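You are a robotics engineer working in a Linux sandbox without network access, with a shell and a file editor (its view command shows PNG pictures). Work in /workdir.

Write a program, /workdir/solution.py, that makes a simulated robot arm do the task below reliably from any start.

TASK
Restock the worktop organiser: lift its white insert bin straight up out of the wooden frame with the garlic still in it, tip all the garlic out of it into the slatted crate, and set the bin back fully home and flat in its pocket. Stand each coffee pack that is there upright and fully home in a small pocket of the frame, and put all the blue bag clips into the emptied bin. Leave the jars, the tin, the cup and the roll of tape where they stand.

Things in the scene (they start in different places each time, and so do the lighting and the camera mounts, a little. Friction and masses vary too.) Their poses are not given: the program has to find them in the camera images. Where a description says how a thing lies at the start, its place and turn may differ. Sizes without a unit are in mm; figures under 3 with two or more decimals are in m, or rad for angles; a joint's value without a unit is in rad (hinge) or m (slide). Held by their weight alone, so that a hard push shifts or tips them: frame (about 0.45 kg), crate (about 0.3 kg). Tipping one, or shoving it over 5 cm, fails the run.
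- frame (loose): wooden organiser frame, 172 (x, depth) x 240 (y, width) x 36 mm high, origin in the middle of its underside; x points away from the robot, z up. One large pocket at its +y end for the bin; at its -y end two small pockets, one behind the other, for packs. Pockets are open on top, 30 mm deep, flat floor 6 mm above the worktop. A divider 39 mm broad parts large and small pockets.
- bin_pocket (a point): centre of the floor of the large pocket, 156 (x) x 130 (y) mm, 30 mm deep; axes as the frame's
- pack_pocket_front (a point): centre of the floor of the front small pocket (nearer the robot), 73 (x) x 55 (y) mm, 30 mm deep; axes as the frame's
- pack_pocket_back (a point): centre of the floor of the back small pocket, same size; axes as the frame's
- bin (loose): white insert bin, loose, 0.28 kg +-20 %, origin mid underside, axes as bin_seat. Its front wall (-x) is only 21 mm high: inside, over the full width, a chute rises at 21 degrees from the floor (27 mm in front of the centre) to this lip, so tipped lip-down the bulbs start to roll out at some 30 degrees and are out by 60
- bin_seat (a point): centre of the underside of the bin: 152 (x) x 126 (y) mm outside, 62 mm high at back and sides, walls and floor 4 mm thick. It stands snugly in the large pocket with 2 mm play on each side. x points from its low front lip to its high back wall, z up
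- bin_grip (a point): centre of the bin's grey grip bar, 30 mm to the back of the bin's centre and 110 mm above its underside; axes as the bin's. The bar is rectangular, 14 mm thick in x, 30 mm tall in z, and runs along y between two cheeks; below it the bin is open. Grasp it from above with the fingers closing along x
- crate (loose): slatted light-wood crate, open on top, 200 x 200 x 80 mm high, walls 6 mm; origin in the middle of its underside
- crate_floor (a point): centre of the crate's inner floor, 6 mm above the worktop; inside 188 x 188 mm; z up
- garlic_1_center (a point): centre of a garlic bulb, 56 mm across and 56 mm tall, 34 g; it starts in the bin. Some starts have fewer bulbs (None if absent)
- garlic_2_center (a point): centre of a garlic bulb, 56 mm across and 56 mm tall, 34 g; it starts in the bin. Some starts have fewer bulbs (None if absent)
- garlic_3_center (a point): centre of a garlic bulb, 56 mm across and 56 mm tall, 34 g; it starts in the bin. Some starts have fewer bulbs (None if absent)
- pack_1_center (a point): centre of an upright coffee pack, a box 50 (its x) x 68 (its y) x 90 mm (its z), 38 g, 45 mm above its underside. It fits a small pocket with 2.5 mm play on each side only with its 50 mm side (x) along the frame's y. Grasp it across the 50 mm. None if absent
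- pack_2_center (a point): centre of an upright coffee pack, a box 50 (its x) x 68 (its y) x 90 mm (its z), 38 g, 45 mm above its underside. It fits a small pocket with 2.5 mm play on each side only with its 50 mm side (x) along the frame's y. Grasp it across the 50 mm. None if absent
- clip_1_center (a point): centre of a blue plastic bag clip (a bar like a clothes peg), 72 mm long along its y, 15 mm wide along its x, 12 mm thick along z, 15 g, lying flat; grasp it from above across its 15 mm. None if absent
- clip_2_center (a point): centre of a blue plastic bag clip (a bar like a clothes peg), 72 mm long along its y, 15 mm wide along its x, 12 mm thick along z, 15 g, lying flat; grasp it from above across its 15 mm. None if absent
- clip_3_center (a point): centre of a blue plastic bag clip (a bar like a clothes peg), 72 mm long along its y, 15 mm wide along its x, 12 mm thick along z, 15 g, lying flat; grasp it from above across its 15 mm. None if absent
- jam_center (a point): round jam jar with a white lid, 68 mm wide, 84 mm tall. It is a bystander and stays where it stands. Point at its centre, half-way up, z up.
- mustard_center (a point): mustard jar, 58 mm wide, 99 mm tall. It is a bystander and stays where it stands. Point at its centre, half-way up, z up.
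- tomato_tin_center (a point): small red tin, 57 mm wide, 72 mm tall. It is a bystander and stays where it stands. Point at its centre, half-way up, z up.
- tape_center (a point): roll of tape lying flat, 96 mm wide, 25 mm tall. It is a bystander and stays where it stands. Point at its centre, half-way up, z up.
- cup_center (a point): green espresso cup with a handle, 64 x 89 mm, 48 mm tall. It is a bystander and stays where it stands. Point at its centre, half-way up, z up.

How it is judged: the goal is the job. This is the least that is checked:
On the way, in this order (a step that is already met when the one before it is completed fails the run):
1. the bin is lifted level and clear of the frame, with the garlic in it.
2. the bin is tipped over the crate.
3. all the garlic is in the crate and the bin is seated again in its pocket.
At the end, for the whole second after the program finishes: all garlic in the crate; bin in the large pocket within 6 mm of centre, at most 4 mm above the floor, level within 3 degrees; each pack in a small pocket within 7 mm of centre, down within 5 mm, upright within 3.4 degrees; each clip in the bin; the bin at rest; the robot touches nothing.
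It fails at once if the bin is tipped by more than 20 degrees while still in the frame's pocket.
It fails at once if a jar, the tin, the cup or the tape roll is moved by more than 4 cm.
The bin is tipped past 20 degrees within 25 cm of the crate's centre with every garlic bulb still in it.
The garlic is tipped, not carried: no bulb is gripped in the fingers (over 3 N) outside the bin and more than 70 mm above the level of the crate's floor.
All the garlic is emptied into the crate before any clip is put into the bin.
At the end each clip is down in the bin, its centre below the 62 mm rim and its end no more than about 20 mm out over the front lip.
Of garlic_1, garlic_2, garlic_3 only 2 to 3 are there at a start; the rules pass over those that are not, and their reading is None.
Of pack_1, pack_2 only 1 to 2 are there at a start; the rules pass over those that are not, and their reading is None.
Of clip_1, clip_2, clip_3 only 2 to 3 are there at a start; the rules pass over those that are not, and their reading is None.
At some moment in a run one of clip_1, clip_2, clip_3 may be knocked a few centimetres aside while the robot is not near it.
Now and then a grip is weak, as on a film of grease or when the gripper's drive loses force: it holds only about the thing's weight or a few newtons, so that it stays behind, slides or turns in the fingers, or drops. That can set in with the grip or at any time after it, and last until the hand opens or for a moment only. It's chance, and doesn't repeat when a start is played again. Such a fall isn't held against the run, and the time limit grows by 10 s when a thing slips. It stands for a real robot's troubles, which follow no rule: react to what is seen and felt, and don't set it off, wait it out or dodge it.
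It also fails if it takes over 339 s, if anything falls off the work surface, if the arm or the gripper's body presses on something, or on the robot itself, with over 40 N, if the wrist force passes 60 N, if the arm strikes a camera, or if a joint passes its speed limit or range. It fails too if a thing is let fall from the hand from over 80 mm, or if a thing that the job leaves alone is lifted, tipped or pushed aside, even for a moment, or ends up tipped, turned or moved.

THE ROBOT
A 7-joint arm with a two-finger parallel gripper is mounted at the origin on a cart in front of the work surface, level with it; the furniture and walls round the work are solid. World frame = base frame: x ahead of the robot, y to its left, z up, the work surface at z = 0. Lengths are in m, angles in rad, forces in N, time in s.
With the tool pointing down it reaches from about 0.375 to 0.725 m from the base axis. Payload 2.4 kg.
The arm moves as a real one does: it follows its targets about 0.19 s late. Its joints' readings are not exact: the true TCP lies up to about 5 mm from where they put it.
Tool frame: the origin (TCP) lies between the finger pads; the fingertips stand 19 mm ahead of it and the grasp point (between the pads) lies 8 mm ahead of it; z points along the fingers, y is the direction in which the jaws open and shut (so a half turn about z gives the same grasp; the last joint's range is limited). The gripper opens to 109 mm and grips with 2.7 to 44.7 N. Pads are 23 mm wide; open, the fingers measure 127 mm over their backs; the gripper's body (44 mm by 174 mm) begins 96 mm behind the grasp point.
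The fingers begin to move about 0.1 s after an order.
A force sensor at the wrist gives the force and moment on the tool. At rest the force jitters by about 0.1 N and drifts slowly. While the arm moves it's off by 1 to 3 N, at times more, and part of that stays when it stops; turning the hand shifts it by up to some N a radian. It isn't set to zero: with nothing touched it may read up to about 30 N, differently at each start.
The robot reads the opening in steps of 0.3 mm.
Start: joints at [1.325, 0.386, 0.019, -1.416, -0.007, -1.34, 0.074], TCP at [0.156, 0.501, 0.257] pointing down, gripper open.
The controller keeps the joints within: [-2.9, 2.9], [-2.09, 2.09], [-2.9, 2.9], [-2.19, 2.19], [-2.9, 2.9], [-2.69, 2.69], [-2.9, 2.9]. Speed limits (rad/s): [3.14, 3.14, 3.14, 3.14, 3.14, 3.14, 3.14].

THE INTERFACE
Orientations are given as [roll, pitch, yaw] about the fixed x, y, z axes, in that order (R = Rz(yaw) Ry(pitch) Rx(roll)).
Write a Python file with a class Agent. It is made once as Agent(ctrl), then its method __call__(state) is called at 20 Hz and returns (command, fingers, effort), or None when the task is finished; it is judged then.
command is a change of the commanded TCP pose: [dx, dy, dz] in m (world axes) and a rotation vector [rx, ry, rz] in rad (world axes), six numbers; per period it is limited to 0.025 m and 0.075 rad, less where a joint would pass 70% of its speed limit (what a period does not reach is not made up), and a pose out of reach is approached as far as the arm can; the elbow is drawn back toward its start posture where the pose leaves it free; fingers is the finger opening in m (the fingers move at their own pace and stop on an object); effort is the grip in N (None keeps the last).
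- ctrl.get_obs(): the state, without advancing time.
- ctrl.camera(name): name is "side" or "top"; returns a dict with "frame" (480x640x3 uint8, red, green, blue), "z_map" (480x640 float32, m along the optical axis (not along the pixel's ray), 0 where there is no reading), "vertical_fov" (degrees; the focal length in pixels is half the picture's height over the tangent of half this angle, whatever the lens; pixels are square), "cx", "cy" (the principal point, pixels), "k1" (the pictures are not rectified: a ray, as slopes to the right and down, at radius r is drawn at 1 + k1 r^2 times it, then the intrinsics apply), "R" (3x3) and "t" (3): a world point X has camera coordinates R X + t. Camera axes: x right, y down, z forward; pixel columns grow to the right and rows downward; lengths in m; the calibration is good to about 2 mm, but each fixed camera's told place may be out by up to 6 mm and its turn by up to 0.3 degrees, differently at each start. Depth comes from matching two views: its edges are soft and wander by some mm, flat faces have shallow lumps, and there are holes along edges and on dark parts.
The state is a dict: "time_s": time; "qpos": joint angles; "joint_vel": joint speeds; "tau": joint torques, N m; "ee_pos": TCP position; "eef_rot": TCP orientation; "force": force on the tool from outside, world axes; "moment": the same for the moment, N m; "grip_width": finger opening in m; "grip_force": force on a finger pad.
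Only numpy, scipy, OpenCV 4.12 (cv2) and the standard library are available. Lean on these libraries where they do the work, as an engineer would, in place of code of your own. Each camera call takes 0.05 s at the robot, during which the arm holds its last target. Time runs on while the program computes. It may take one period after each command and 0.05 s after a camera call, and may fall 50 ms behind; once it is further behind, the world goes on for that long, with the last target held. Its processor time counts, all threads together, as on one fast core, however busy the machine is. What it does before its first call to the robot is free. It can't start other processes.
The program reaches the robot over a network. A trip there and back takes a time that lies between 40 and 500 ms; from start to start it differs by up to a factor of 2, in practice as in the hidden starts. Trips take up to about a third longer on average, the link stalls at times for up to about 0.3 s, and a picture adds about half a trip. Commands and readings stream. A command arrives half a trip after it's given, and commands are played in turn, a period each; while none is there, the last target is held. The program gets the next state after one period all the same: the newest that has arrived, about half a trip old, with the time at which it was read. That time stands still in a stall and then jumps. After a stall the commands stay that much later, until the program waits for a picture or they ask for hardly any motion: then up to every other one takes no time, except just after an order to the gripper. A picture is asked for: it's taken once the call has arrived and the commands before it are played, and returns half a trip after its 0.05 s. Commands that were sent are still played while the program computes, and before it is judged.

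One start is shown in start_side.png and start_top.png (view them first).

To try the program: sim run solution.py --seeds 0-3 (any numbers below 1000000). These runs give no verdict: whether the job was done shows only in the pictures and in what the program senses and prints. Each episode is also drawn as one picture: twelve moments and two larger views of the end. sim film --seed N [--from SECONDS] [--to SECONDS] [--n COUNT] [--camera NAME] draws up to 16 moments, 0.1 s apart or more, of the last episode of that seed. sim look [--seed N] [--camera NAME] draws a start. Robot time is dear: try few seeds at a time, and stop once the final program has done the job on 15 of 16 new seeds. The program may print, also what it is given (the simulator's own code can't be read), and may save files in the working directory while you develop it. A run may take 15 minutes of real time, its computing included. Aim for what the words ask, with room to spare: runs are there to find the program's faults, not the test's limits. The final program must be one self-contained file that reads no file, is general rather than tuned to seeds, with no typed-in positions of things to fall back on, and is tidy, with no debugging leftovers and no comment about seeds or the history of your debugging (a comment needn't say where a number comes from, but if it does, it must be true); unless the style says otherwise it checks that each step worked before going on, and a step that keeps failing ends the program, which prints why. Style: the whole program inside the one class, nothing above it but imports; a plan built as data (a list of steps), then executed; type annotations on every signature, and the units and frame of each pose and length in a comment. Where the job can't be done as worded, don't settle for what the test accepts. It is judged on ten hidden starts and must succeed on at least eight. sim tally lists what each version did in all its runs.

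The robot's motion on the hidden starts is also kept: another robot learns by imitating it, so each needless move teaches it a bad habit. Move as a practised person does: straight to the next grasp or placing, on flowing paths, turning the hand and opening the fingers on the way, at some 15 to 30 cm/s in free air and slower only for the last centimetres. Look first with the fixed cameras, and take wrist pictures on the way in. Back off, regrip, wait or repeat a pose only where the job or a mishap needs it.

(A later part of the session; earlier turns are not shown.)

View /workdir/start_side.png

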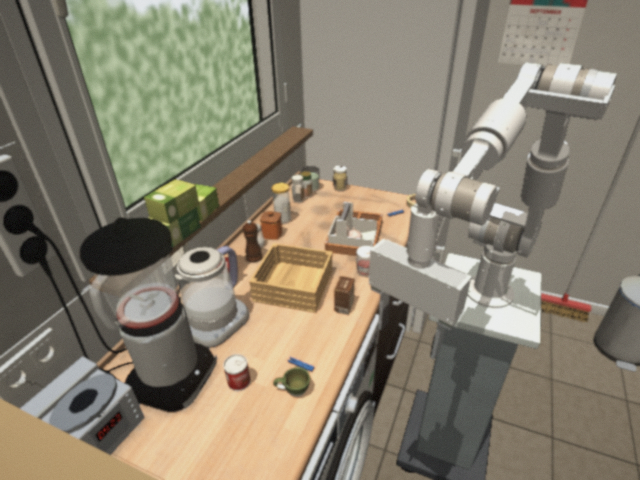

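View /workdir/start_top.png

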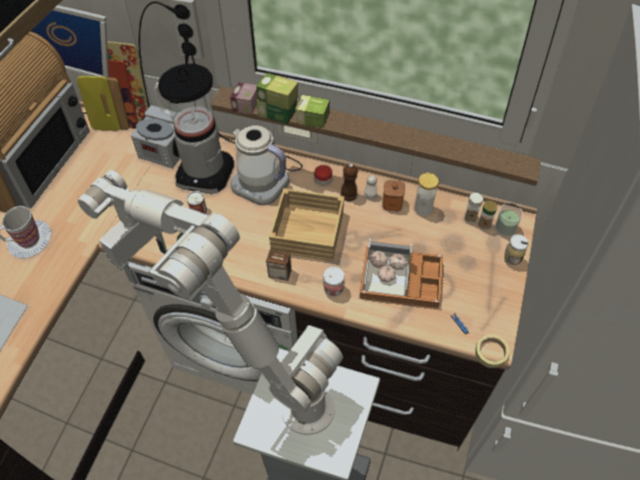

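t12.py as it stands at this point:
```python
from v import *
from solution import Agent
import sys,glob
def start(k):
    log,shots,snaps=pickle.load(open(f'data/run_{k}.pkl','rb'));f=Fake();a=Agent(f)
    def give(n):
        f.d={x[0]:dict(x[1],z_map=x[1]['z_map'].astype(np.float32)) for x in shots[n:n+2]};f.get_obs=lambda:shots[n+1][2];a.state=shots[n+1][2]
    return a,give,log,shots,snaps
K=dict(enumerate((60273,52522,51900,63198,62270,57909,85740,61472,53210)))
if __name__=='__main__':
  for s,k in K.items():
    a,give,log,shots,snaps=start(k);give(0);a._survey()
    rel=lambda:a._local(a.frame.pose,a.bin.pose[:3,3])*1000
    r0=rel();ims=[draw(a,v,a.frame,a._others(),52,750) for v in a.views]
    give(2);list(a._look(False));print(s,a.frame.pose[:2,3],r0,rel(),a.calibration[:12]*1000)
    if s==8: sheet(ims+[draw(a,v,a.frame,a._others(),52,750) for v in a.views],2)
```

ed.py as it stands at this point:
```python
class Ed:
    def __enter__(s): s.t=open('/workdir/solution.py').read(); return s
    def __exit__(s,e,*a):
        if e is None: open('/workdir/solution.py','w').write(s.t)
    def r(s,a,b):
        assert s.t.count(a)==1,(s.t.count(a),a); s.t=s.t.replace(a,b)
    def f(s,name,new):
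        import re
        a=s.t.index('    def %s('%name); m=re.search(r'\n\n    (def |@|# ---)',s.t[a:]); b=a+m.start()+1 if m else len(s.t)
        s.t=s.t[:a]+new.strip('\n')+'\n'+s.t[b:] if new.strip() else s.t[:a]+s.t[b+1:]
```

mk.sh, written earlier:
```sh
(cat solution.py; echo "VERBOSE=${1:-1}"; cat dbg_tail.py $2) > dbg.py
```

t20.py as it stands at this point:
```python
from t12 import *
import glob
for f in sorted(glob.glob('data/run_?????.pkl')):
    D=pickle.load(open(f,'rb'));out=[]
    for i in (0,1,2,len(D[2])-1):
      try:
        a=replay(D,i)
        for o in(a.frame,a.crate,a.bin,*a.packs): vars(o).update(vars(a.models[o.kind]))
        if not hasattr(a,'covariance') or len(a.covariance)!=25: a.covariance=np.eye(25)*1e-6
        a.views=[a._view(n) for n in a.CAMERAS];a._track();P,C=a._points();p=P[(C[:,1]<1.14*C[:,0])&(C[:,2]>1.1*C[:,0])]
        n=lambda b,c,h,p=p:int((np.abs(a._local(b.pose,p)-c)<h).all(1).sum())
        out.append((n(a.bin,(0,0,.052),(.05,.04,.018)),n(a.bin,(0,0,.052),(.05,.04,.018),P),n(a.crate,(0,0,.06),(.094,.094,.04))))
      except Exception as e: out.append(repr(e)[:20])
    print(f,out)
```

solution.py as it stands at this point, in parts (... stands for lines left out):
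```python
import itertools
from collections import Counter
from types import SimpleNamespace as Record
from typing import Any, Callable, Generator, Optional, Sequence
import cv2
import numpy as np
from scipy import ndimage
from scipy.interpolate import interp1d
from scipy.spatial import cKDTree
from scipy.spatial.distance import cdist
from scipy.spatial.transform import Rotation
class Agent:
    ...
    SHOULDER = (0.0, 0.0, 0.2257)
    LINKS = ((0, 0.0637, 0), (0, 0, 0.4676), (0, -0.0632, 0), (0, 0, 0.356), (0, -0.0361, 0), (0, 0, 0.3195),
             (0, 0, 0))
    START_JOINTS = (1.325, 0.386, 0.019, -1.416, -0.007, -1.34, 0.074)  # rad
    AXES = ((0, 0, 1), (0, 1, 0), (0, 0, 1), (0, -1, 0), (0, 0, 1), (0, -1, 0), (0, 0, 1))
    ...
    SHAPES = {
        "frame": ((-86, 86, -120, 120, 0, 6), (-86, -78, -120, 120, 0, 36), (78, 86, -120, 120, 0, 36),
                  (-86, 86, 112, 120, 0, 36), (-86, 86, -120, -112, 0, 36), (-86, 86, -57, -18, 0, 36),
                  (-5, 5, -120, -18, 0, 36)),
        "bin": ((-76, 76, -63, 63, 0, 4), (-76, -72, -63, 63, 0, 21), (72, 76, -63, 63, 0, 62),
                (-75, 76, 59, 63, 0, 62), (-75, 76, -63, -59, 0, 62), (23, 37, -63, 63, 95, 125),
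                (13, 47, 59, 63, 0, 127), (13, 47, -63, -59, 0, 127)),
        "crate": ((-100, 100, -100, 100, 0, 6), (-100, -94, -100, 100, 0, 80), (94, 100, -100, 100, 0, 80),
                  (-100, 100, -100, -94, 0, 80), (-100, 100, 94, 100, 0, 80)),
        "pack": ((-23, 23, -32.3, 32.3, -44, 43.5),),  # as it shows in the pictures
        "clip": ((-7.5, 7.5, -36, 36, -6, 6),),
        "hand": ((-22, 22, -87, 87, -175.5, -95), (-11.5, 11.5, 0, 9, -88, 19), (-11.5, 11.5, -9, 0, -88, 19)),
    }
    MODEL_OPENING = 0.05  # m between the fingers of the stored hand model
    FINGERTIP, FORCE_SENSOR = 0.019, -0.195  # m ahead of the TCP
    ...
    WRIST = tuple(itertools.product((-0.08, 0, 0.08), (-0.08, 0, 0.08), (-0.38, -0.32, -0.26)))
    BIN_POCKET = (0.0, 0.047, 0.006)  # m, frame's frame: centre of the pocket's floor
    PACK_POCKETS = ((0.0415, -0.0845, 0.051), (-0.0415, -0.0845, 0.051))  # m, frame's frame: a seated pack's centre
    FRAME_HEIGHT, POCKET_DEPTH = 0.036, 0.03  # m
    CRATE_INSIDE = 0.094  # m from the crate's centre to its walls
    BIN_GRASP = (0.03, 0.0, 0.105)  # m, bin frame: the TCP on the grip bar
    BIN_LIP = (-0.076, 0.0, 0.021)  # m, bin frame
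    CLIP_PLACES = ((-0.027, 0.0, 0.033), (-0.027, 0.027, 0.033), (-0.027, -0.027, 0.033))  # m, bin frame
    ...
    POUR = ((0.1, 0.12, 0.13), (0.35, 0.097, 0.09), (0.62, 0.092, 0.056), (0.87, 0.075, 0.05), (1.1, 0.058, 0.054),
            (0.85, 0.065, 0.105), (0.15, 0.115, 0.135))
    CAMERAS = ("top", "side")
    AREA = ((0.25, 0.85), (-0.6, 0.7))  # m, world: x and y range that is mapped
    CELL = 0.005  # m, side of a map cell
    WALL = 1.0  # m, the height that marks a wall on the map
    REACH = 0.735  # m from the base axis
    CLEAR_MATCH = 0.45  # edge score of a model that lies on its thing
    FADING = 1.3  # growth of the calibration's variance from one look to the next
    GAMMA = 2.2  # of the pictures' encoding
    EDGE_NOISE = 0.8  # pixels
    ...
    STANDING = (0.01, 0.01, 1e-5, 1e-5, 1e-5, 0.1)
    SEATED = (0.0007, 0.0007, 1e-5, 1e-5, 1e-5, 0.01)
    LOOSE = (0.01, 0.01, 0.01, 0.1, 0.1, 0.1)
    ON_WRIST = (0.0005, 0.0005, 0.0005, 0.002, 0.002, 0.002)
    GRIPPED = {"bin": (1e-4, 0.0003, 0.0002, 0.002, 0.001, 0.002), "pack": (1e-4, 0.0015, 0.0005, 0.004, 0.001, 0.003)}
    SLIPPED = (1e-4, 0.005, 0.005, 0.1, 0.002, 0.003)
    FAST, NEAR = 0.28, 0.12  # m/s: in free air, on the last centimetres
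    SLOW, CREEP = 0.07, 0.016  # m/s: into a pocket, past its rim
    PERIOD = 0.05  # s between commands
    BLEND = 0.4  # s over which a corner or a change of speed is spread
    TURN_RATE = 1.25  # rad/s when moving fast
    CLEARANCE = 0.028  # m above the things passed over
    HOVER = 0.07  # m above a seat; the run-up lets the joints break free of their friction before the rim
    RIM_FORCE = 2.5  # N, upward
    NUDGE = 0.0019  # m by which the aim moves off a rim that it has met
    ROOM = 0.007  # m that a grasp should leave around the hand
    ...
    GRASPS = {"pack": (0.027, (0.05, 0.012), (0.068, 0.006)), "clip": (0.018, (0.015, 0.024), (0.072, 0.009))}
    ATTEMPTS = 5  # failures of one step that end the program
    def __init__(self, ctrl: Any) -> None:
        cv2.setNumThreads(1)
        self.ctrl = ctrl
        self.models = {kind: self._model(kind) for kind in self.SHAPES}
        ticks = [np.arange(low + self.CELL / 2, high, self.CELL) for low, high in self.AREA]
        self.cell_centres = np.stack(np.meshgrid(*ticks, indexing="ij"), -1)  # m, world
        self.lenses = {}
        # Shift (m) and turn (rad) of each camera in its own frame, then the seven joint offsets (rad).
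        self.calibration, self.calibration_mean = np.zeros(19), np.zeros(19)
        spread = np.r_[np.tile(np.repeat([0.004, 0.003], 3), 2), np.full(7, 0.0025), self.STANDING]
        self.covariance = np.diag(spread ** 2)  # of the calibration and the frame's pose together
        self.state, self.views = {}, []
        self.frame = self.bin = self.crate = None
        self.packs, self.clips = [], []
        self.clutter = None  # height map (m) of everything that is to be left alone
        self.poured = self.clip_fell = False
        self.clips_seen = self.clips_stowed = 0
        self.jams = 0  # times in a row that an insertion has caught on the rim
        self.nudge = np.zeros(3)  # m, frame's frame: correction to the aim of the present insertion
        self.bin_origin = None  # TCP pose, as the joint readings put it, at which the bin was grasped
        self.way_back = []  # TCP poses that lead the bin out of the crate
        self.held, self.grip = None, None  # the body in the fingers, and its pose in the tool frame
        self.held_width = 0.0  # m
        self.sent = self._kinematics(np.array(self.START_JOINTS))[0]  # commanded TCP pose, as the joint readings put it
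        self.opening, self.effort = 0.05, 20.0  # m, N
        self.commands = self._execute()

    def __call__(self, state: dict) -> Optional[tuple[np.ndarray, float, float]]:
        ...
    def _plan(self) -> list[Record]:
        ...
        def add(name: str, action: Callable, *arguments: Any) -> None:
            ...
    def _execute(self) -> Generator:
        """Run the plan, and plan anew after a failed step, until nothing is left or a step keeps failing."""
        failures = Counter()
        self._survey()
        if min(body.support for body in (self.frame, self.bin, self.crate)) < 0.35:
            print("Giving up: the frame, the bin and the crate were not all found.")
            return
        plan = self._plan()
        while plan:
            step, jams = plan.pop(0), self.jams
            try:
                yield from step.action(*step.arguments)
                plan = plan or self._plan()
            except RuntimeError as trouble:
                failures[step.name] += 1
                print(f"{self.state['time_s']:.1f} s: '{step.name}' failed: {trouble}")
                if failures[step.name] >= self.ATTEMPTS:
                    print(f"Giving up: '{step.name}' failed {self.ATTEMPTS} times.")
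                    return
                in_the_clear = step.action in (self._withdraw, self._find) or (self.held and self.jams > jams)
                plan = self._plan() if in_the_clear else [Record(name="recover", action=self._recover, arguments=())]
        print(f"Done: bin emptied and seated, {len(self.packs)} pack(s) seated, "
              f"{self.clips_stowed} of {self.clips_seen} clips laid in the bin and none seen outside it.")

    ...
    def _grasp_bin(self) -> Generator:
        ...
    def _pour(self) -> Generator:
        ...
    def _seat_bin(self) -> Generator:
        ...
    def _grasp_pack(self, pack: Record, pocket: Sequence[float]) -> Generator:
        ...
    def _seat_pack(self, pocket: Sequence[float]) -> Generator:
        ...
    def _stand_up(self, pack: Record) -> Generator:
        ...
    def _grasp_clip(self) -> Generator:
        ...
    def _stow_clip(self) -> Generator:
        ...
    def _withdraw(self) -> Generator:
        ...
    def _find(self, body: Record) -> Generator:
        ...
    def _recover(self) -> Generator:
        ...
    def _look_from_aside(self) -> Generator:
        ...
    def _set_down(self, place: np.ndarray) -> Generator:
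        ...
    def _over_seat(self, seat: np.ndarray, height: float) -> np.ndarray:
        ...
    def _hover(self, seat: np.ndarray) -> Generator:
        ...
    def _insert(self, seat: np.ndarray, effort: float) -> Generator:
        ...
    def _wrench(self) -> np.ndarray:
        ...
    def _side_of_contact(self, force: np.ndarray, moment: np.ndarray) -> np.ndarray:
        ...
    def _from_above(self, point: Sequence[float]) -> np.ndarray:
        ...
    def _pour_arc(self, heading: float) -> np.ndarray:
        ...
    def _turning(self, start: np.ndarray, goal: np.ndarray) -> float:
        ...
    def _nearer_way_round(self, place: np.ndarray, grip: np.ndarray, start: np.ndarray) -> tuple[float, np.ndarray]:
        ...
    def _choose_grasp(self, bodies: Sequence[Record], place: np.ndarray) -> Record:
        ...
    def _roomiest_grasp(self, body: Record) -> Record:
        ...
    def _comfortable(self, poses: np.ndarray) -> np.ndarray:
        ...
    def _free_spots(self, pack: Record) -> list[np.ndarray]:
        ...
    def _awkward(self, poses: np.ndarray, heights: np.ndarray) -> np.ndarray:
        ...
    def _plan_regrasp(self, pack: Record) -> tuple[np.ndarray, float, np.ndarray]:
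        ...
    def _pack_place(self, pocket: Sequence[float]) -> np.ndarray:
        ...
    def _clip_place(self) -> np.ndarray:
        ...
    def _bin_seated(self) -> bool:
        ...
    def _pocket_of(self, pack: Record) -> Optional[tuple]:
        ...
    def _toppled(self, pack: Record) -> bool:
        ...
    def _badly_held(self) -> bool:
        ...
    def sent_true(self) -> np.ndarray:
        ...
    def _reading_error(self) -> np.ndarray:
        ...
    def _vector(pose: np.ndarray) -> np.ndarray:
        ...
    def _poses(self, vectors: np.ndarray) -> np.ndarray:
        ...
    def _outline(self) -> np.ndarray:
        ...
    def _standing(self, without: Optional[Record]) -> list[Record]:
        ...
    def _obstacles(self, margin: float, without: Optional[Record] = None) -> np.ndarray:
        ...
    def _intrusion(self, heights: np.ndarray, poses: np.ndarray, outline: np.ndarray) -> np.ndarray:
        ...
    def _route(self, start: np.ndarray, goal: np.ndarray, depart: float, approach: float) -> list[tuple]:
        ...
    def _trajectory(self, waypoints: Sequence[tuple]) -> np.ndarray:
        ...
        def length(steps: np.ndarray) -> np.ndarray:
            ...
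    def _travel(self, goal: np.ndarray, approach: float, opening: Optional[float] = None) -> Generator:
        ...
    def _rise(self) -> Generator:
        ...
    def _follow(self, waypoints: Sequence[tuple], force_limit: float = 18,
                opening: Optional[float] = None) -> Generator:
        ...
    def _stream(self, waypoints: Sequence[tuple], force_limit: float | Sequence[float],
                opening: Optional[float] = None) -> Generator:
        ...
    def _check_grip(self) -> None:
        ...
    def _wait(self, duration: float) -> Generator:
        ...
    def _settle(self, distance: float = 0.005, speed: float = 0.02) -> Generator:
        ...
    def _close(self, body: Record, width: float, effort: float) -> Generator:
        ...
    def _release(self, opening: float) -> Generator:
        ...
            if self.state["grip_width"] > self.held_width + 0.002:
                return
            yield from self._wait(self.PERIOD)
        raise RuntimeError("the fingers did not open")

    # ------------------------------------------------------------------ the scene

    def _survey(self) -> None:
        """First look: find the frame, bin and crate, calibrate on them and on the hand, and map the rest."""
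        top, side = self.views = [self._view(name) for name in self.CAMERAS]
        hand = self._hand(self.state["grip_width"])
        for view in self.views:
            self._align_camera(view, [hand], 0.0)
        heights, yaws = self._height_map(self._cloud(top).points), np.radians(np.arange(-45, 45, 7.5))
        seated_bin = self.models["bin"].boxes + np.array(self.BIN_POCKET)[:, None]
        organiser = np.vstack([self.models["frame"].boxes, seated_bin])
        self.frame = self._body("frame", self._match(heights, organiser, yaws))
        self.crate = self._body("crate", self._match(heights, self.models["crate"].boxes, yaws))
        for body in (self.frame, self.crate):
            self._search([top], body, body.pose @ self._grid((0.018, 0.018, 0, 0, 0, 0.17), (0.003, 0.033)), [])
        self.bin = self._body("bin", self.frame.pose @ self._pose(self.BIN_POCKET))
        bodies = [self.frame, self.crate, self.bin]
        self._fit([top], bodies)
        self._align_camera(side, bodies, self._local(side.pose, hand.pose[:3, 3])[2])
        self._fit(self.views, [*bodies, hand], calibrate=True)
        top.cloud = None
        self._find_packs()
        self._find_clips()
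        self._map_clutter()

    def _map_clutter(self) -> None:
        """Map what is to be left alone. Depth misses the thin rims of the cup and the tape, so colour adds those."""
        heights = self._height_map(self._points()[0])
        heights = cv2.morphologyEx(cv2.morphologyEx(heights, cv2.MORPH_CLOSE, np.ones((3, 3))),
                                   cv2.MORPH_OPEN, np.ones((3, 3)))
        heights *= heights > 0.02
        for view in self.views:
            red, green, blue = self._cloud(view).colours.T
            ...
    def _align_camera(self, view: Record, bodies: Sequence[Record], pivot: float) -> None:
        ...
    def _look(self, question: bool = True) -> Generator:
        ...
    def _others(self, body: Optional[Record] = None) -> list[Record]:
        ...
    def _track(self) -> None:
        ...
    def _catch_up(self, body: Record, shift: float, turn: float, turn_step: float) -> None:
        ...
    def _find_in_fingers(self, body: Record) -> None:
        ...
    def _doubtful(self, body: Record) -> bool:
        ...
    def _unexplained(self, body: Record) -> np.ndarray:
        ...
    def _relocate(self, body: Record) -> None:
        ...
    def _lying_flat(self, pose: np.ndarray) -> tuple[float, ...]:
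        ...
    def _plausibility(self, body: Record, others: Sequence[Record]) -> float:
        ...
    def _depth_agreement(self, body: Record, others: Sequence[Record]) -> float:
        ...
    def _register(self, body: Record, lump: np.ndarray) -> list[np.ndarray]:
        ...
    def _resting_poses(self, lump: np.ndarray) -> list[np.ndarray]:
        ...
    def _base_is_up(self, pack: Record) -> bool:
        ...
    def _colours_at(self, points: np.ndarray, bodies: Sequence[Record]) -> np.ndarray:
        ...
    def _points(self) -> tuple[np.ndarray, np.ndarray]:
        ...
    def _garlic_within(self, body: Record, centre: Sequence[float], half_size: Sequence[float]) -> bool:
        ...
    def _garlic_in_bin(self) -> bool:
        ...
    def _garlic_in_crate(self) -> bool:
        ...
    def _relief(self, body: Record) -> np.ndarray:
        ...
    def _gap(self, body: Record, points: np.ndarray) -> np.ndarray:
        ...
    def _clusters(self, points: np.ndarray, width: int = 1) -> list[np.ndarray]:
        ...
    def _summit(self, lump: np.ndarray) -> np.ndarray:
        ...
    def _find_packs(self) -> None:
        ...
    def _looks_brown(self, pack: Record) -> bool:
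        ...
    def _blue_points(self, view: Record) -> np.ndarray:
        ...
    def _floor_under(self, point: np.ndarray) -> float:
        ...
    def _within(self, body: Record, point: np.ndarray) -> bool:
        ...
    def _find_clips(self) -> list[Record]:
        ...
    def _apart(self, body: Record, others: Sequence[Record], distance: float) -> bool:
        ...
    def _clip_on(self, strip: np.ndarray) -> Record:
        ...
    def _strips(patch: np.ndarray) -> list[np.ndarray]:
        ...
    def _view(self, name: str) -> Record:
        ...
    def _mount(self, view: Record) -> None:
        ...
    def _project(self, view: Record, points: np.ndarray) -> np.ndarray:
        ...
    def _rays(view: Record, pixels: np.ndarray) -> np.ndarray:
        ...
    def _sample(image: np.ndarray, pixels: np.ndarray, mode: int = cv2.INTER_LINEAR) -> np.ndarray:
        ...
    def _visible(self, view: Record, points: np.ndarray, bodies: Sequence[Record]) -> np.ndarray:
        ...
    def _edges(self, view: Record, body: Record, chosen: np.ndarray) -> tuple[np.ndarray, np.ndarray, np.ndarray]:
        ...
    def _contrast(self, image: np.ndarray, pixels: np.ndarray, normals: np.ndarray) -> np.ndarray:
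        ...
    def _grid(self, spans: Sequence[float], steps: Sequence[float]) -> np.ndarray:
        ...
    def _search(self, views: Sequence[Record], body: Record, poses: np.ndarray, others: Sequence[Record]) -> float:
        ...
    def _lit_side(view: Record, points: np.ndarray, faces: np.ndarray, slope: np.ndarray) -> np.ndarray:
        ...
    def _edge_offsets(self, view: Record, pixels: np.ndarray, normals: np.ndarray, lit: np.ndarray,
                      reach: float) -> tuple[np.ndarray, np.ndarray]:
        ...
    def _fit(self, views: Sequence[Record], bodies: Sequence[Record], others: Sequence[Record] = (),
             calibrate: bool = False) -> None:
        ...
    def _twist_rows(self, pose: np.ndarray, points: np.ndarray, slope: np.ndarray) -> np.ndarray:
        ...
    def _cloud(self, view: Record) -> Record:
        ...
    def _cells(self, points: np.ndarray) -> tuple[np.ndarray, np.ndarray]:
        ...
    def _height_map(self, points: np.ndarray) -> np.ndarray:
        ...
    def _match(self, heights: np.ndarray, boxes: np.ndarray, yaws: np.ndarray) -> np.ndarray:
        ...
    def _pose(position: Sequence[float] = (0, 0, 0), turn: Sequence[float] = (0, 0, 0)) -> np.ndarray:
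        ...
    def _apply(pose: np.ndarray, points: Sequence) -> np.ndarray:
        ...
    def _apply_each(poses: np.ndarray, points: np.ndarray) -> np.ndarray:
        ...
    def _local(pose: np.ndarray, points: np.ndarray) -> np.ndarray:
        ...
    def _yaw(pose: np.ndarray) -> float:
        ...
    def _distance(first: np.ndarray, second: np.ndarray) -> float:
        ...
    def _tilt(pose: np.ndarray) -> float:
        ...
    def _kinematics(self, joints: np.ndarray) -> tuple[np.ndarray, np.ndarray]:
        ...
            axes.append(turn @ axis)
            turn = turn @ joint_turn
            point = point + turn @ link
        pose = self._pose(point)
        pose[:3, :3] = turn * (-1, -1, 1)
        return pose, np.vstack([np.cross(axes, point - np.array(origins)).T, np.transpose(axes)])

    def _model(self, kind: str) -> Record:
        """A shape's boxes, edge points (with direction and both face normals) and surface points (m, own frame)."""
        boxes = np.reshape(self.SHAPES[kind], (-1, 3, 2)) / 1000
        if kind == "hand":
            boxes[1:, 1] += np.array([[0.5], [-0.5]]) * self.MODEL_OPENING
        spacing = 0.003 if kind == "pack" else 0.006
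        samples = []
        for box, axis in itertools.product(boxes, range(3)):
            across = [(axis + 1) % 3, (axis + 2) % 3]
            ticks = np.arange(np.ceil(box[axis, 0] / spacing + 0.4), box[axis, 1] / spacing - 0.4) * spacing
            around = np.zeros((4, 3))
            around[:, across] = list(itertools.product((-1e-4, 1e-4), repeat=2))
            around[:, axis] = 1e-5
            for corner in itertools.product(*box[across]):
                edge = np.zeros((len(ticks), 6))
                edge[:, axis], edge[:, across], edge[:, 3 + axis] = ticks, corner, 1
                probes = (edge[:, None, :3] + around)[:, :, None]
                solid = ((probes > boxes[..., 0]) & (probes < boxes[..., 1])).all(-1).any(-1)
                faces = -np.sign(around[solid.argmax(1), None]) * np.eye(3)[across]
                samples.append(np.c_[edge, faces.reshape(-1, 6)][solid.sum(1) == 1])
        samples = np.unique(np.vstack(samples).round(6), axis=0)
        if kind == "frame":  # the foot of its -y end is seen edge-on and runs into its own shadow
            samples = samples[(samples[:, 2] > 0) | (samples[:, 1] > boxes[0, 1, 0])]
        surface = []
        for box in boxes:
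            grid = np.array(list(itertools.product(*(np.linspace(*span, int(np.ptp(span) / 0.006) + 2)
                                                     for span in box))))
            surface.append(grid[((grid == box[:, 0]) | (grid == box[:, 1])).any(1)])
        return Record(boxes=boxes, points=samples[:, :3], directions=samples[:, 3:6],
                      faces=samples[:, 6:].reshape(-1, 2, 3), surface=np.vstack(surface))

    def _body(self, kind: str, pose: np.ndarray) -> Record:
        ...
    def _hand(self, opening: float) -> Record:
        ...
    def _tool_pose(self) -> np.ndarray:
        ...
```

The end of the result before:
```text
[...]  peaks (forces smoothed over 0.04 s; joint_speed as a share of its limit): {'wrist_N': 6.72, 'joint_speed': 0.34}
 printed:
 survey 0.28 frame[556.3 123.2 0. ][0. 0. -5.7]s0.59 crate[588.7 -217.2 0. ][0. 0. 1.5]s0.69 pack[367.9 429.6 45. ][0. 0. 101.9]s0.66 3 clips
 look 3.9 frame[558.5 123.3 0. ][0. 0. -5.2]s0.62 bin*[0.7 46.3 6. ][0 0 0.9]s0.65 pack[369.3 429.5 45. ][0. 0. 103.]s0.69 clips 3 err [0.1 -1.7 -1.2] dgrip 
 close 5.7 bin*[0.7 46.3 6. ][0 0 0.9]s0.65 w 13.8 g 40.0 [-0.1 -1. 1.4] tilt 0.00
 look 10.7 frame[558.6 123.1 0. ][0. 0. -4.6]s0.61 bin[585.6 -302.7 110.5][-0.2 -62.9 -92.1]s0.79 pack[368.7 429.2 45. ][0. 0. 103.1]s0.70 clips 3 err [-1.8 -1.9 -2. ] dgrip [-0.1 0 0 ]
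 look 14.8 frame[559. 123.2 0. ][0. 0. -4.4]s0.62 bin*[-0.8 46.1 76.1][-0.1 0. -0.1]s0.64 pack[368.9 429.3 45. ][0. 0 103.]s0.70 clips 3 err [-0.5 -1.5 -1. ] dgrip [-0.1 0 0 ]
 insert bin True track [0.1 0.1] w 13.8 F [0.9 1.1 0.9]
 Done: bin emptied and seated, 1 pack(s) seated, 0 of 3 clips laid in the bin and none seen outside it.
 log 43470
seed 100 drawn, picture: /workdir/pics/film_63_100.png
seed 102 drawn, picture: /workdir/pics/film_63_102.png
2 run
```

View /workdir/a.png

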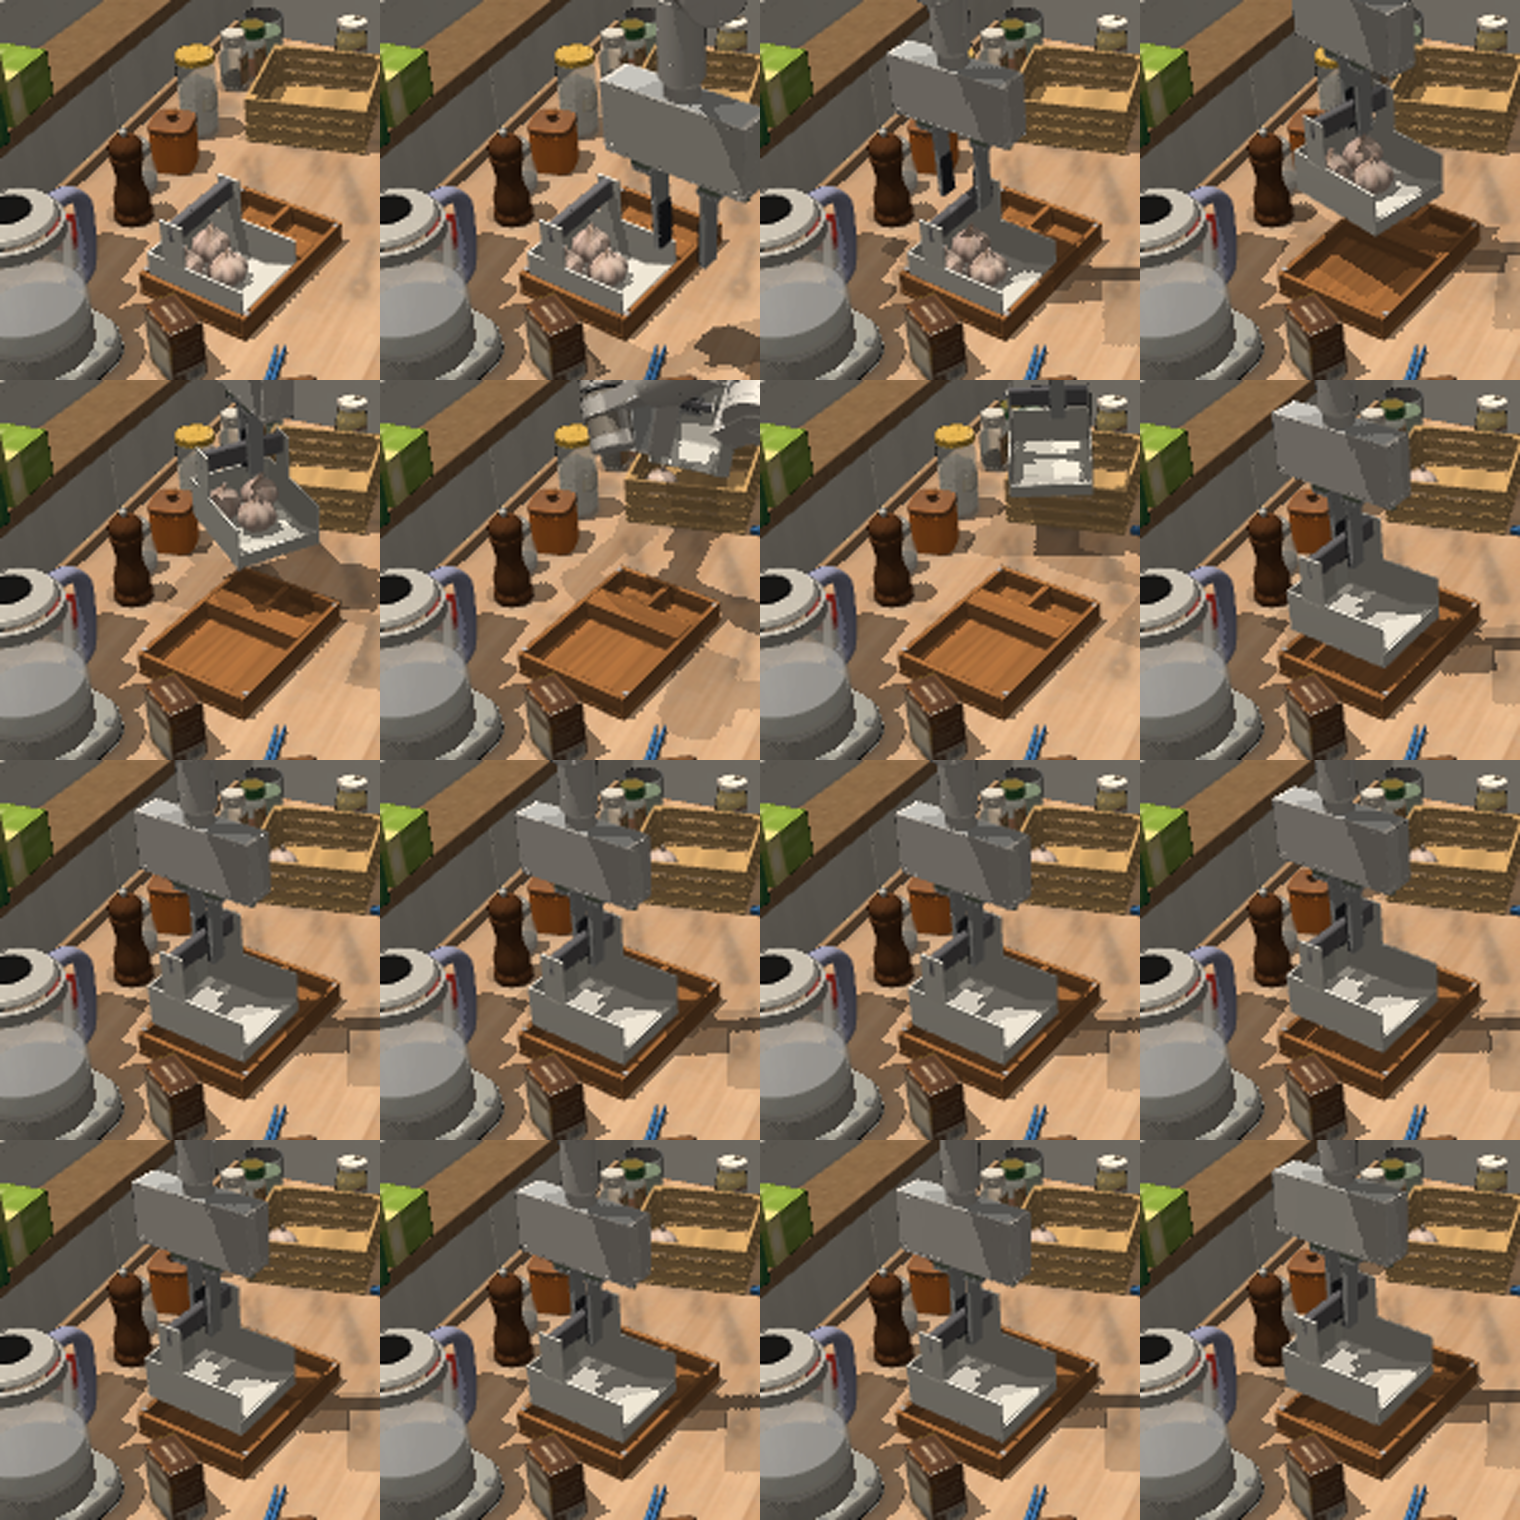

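```bash
cd /workdir && cat > t23.py <<'EOF'
from t12 import *
ims=[]
class T(Agent):
    def _align_camera(s,v,b,p):
        super()._align_camera(v,b,p);print('align',v.name,s.calibration[:12]*1000)
        ims.append(draw(s,v,b[0],b,75 if len(b)==1 else 55,500))
    def _fit(s,V,B,*a,**k):
        print('fit',[(b.kind,b.pose[:2,3]*1000,round(np.degrees(s._yaw(b.pose)),1)) for b in B]);super()._fit(V,B,*a,**k);print('  ->',[(b.pose[:2,3]*1000,round(np.degrees(s._yaw(b.pose)),1),round(b.support,2)) for b in B],s.calibration*1000)
for k in map(int,sys.argv[1:]):
    a,give,log,shots,snaps=start(k);a.__class__=T;give(0);a._survey()
    ims+=[draw(a,v,a.frame,a._others(),55,500) for v in a.views]+[draw(a,a.views[0],a.crate,a._others(),55,500)]
sheet(ims,3)
EOF
python3 t23.py 79432 43470 | sed 's/\[ */[/g; s/  */ /g; s/-0\. /0 /g;s/array//g'
```

View /workdir/a.png

```text
align top [0. 0. 0. 3.25 -4.87 0. 0. 0. 0. 0. 0. 0. ]
align side [0. 0. 0. 3.25 -4.87 0. 0. 0. 0. 2.35 4.7 0. ]
fit [('frame', ([551.62, 148.8 ]), np.float64(-11.3)), ('crate', ([606.94, -246.26]), np.float64(9.4)), ('bin', ([560.81, 194.89]), np.float64(-11.3))]
 -> [(([549.19, 148.42]), np.float64(-12.3), np.float64(0.3)), (([610.29, -246.48]), np.float64(9.5), np.float64(0.73)), (([560.64, 193.01]), np.float64(-10.1), np.float64(0.42))] [0. 0. 0. 3.25 -4.87 0. 0. 0. 0. 2.35 4.7 0. 0. 0. 0. 0. 0. 0. 0. ]
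align side [0. 0. 0. 3.25 -4.87 0. -8.61 12.92 0. 18.4 15.4 0. ]
fit [('frame', ([549.19, 148.42]), np.float64(-12.3)), ('crate', ([610.29, -246.48]), np.float64(9.5)), ('bin', ([560.64, 193.01]), np.float64(-10.1)), ('hand', ([154.25, 501.28]), np.float64(72.7))]
 -> [(([554.49, 152.08]), np.float64(-11.4), np.float64(0.52)), (([614.24, -241.48]), np.float64(9.5), np.float64(0.6)), (([566.33, 198.22]), np.float64(-10.1), np.float64(0.54)), (([154.87, 501.28]), np.float64(72.6), np.float64(0.63))] [-5.16 0.42 6.43 5.92 -3.79 0.69 3.39 2.03 0.85 11.55 2.04 -0.25 -0.81 -5.9 -0.89 2.56 0.81 -1.42 0.58]
fit [('pack', ([375.06, 425.02]), np.float64(120.0))]
 -> [(([375.31, 424.03]), np.float64(119.4), np.float64(0.84))] [-5.16 0.42 6.43 5.92 -3.79 0.69 3.39 2.03 0.85 11.55 2.04 -0.25 -0.81 -5.9 -0.89 2.56 0.81 -1.42 0.58]
fit [('pack', ([546.09, 366.02]), np.float64(48.0))]
 -> [(([543.23, 369.11]), np.float64(52.5), np.float64(0.5))] [-5.16 0.42 6.43 5.92 -3.79 0.69 3.39 2.03 0.85 11.55 2.04 -0.25 -0.81 -5.9 -0.89 2.56 0.81 -1.42 0.58]
align top [0. 0. 0. -6.49 1.62 0. 0. 0. 0. 0. 0. 0. ]
align side [0. 0. 0. -6.49 1.62 0. 0. 0. 0. -4.7 0. 0. ]
fit [('frame', ([553.58, 118.67]), np.float64(-7.5)), ('crate', ([581.5, -217.5]), np.float64(1.9)), ('bin', ([559.71, 165.27]), np.float64(-7.5))]
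 -> [(([553.47, 122.9 ]), np.float64(-6.1), np.float64(0.57)), (([585.25, -217.16]), np.float64(1.6), np.float64(0.73)), (([559.65, 168.4 ]), np.float64(-4.6), np.float64(0.78))] [0. 0. 0. -6.49 1.62 0. 0. 0. 0. -4.7 0. 0. 0. 0. 0. 0. 0. 0. 0. ]
align side [0. 0. 0. -6.49 1.62 0. 0. 0. 0. -4.7 0. 0. ]
fit [('frame', ([553.47, 122.9 ]), np.float64(-6.1)), ('crate', ([585.25, -217.16]), np.float64(1.6)), ('bin', ([559.65, 168.4 ]), np.float64(-4.6)), ('hand', ([154.27, 501.28]), np.float64(72.7))]
 -> [(([556.36, 123.17]), np.float64(-5.7), np.float64(0.58)), (([588.71, -217.24]), np.float64(1.5), np.float64(0.7)), (([562.39, 169.21]), np.float64(-4.3), np.float64(0.77)), (([154.77, 500.49]), np.float64(72.6), np.float64(0.67))] [0.41 3.8 -0.55 -3.43 1.64 0.1 1.16 3.64 -2.32 -1.25 -2.06 1.83 -0.97 1.36 -0.48 -1.15 0.44 -0.42 0.01]
fit [('pack', ([366.41, 430.36]), np.float64(108.0))]
 -> [(([367.97, 429.56]), np.float64(101.9), np.float64(0.66))] [0.41 3.8 -0.55 -3.43 1.64 0.1 1.16 3.64 -2.32 -1.25 -2.06 1.83 -0.97 1.36 -0.48 -1.15 0.44 -0.42 0.01]
```

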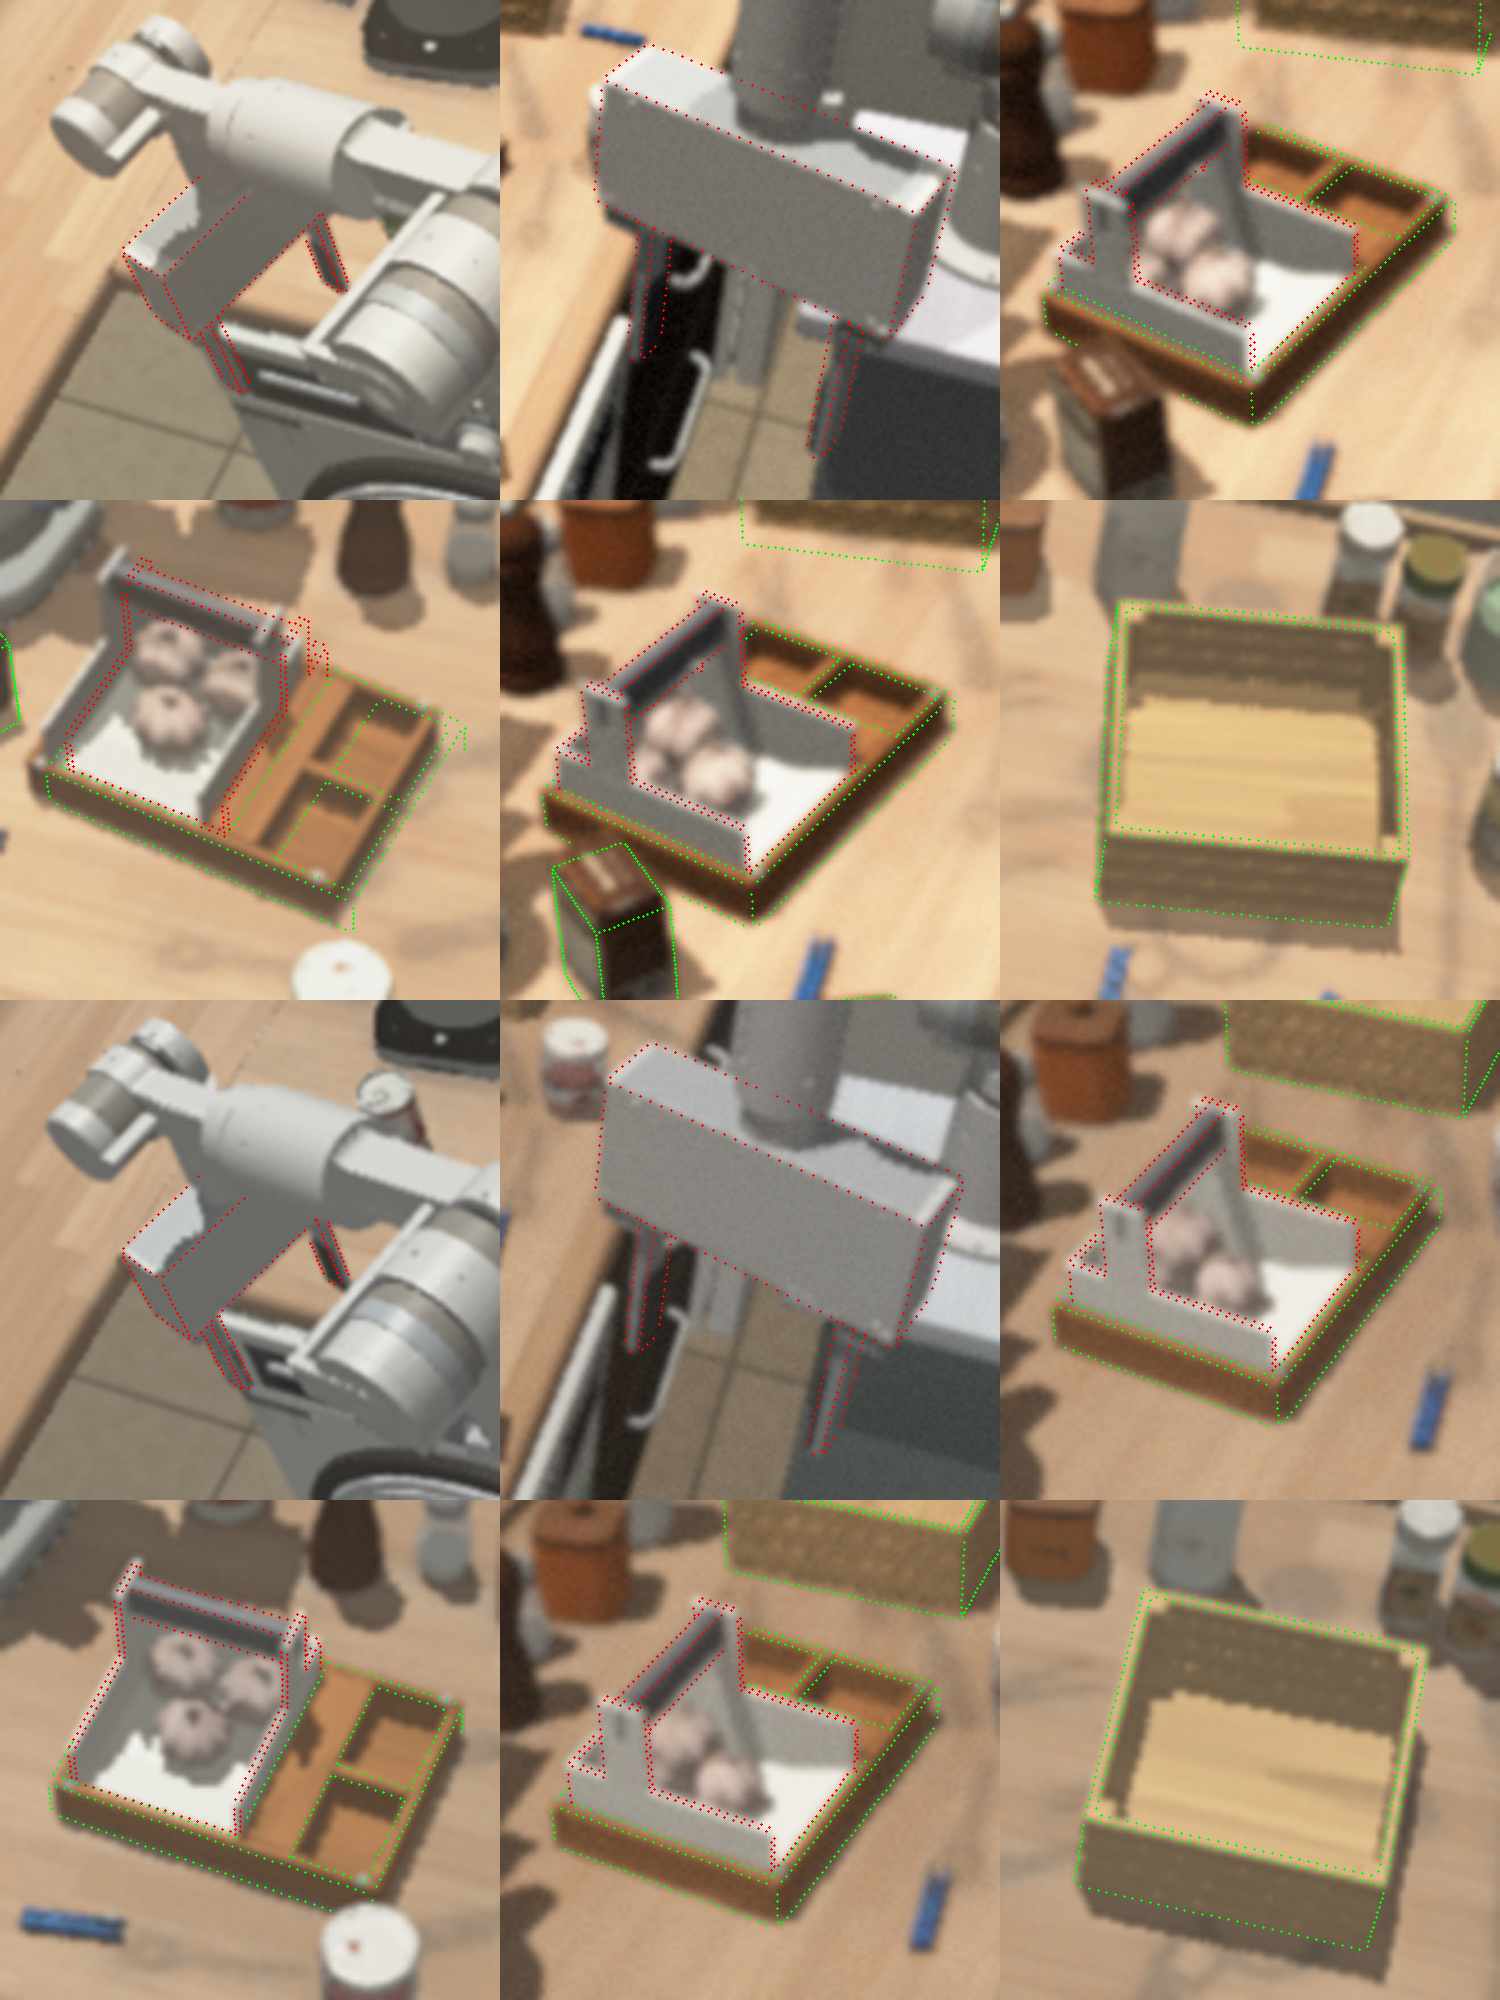

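```bash
cd /workdir && cp solution.py bak4.py && cat > e17.py <<'EOF'
from ed import Ed
with Ed() as e:
    e.r('''        self.models = {kind: self._model(kind) for kind in self.SHAPES}
''','''        shapes = {kind: np.reshape(boxes, (-1, 3, 2)) / 1000 for kind, boxes in self.SHAPES.items()}
        shapes["organiser"] = np.vstack([shapes["frame"], shapes["bin"] + np.array(self.BIN_POCKET)[:, None]])
        shapes["hand"][1:, 1] += np.array([[0.5], [-0.5]]) * self.MODEL_OPENING
        self.models = {kind: self._model(kind, boxes) for kind, boxes in shapes.items()}
''')
    e.r('''        boxes = np.reshape(self.SHAPES[kind], (-1, 3, 2)) / 1000
        if kind == "hand":
            boxes[1:, 1] += np.array([[0.5], [-0.5]]) * self.MODEL_OPENING
''','')
    e.r("def _model(self, kind: str)","def _model(self, kind: str, boxes: np.ndarray)")
    e.r('if kind == "frame":  # the foot of its','if kind in ("frame", "organiser"):  # the foot of the')
    e.f('_survey','''
    def _survey(self) -> None:
        """First look: find the organiser (frame with seated bin) and the crate, calibrate, and map the rest."""
        top, side = self.views = [self._view(name) for name in self.CAMERAS]
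        hand = self._hand(self.state["grip_width"])
        for view in self.views:
            self._align_camera(view, hand, 0.0)
        heights, yaws = self._height_map(self._cloud(top).points), np.radians(np.arange(-45, 45, 7.5))
        organiser, self.crate = (self._body(kind, self._match(heights, self.models[kind].boxes, yaws))
                                 for kind in ("organiser", "crate"))
        self._home_in([top], organiser, [])
        self._align_camera(side, organiser, self._local(side.pose, hand.pose[:3, 3])[2])
        self._home_in(self.views, self.crate, [organiser])
        self._fit(self.views, [organiser, self.crate, hand], calibrate=True)
        self.frame = self._body("frame", organiser.pose)
        self.bin = self._body("bin", organiser.pose @ self._pose(self.BIN_POCKET))
        self.frame.support, top.cloud = organiser.support, None
        self._find_packs()
        self._find_clips()
        self._map_clutter()

    def _home_in(self, views: Sequence[Record], body: Record, others: Sequence[Record]) -> None:
        """Bring a standing body from its rough pose onto its colour edges, coarse to fine."""
        for shift, turn, steps in ((0.021, 0.13, (0.003, 0.033)), (0.003, 0.033, (0.001, 0.011))):
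            self._search(views, body, body.pose @ self._grid((shift, shift, 0, 0, 0, turn), steps), others)
''')
    e.r("min(body.support for body in (self.frame, self.bin, self.crate)) < 0.35","min(self.frame.support, self.crate.support) < 0.35")
    e.r("the frame, the bin and the crate were not all found.","the organiser and the crate were not both found.")
    e.f('_align_camera','''
    def _align_camera(self, view: Record, body: Record, pivot: float) -> None:
        """Swing a camera's calibration about a pivot depth (m) until a body's edges meet its picture's."""
        shifts = np.array(list(itertools.product(range(-12, 13), repeat=2)))  # pixels
        seen = np.flatnonzero(self._visible(view, self._apply(body.pose, body.points), [body]))
        _, pixels, normals = self._edges(view, body, seen)
        contrast = self._contrast(view.image, pixels + shifts[:, None], normals)
        depth = self._local(view.pose, body.pose[:3, 3])[2]
        right, down = shifts[(contrast / (contrast + 30)).sum(1).argmax()] / view.focal / (1 - pivot / depth)
        self.calibration[view.slot:view.slot + 5] += right * pivot, down * pivot, 0, down, -right
        self._mount(view)
''')
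EOF
python3 e17.py; sh mk.sh 0; cat > t24.py <<'EOF'
from t12 import *
import glob,bak4,time
class T(Agent):
    def _home_in(s,V,b,o):
        p=b.pose;G=p@s._grid((.021,.021,0,0,0,.13),(.003,.033));s1=s._search(V,b,G,o);q=b.pose;b.pose=p
        s2=s._search(V,b,G[np.linalg.norm(G[:,:2,3]-q[:2,3],axis=1)>.0065],o);b.pose=p;super()._home_in(V,b,o)
        s.out+=['%.2f/%.2f'%(s1,s2),(s._local(p,b.pose[:3,3])[:2]*1000).round(),round(np.degrees(s._yaw(b.pose)-s._yaw(p)))]
for f in sorted(glob.glob('data/run_?????.pkl')):
    if len(sys.argv)>1 and f[9:14] not in sys.argv: continue
    a,give,log,shots,snaps=start(f[9:14]);a.__class__=T;a.out=[];give(0);a._survey();b=bak4.Agent(a.ctrl);b.state=a.state;b._survey()
    print(f[9:14],*a.out,'sup %.2f %.2f'%(a.frame.support,a.crate.support),[round(p.support,2) for p in a.packs],len(a.clips),'vs old',(a.frame.pose-b.frame.pose)[:2,3]*1000,round(np.degrees(a._yaw(a.frame.pose)-a._yaw(b.frame.pose)),1),(a.crate.pose-b.crate.pose)[:2,3]*1000,'cal %.1f'%(abs(a.calibration).max()*1000))
EOF
OMP_NUM_THREADS=1 python3 t24.py | sed 's/np.float64//g;s/\[ */[/g; s/  */ /g'
```

```text
43470 0.55/0.48 [-7. 4.] 3 0.46/0.43 [-5. 1.] 2 sup 0.73 0.69 [(0.65)] 3 vs old [2.4 -0.1] 1.4 [-0.85 0.16] cal 4.5
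50179 0.57/0.50 [-7. 10.] 1 0.47/0.42 [-6. 4.] -2 sup 0.72 0.66 [(0.71), (0.69)] 2 vs old [0.2 -1.16] -0.1 [-0.14 -0.51] cal 4.2
51900 0.56/0.48 [2. -3.] 6 0.47/0.45 [-5. 2.] -3 sup 0.79 0.66 [(0.78), (0.82)] 3 vs old [0.05 -0.6 ] 0.1 [0.15 -0.47] cal 4.2
52522 0.52/0.46 [-8. 8.] 3 0.49/0.44 [-7. 0.] -2 sup 0.72 0.57 [(0.57)] 2 vs old [0.35 -1.2 ] 0.1 [0.19 -0.88] cal 2.5
53210 0.56/0.52 [-12. 1.] -1 0.55/0.51 [-10. 3.] -3 sup 0.75 0.77 [(0.74), (0.85)] 3 vs old [-0.12 -0.14] -0.1 [-0.24 0.17] cal 4.7
57909 0.58/0.53 [-3. 3.] 3 0.61/0.51 [-7. 0.] -3 sup 0.78 0.65 [(0.8)] 3 vs old [-0.44 -1.27] 0.2 [-0.44 -0.73] cal 3.6
58878 0.59/0.50 [-9. -0.] -3 0.58/0.52 [-7. -4.] 4 sup 0.75 0.81 [(0.68)] 3 vs old [0.03 -0.2 ] 0.0 [0.07 -0.32] cal 3.4
58958 0.49/0.45 [-5. 5.] -1 0.44/0.41 [-7. -0.] 1 sup 0.76 0.72 [(0.73), (0.77)] 3 vs old [0.03 -0.11] 0.0 [0.03 0.12] cal 3.1
59909 0.52/0.45 [-6. 4.] 2 0.54/0.49 [-2. -3.] 4 sup 0.76 0.73 [(0.69)] 3 vs old [-0.51 -0.1 ] -0.0 [-0.86 -0.85] cal 3.1
60273 0.55/0.51 [-4. 4.] -3 0.52/0.49 [-1. -5.] 5 sup 0.77 0.76 [(0.79)] 2 vs old [0.24 -0.33] 0.1 [0.38 -0.2 ] cal 5.2
61472 0.56/0.51 [-2. 5.] 1 0.59/0.55 [-8. 1.] 1 sup 0.73 0.69 [(0.79), (0.73)] 3 vs old [-0.26 -0.41] -0.0 [-0.18 -0.11] cal 3.4
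62270 0.60/0.54 [-6. -1.] -3 0.57/0.52 [-5. -1.] 1 sup 0.78 0.73 [(0.74), (0.65)] 3 vs old [0.07 -0.1 ] 0.0 [0.32 1.34] cal 5.4
63198 0.56/0.46 [-6. 6.] 2 0.56/0.49 [-4. -1.] 0 sup 0.78 0.70 [(0.77), (0.83)] 3 vs old [-0.45 -0.02] 0.0 [-0.22 -0.17] cal 2.9
64334 0.57/0.50 [-5. 13.] -3 0.56/0.50 [-6. 7.] -5 sup 0.68 0.67 [(0.82), (0.79)] 2 vs old [-0.61 0.24] -0.0 [-0.25 0.04] cal 5.5
67959 0.50/0.43 [-7. 0.] -4 0.40/0.38 [0. -2.] 0 sup 0.73 0.62 [(0.69)] 2 vs old [-0.04 -0.26] -0.1 [0.1 -0.19] cal 5.9
79432 0.58/0.50 [-8. 3.] -3 0.56/0.51 [-6. -3.] 2 sup 0.70 0.76 [(0.9), (0.73)] 3 vs old [1.87 13.71] 1.3 [-3.22 -6.19] cal 3.9
82977 0.59/0.52 [-5. 2.] 8 0.60/0.52 [-5. -0.] -1 sup 0.82 0.66 [(0.71), (0.74)] 2 vs old [-0.08 -0.97] 0.2 [0.02 -0.84] cal 3.4
85740 0.53/0.49 [-1. -0.] 6 0.48/0.44 [-5. 0.] 4 sup 0.73 0.68 [(0.79), (0.73)] 2 vs old [-0.39 0.07] 0.0 [-0.42 0.11] cal 3.2
```

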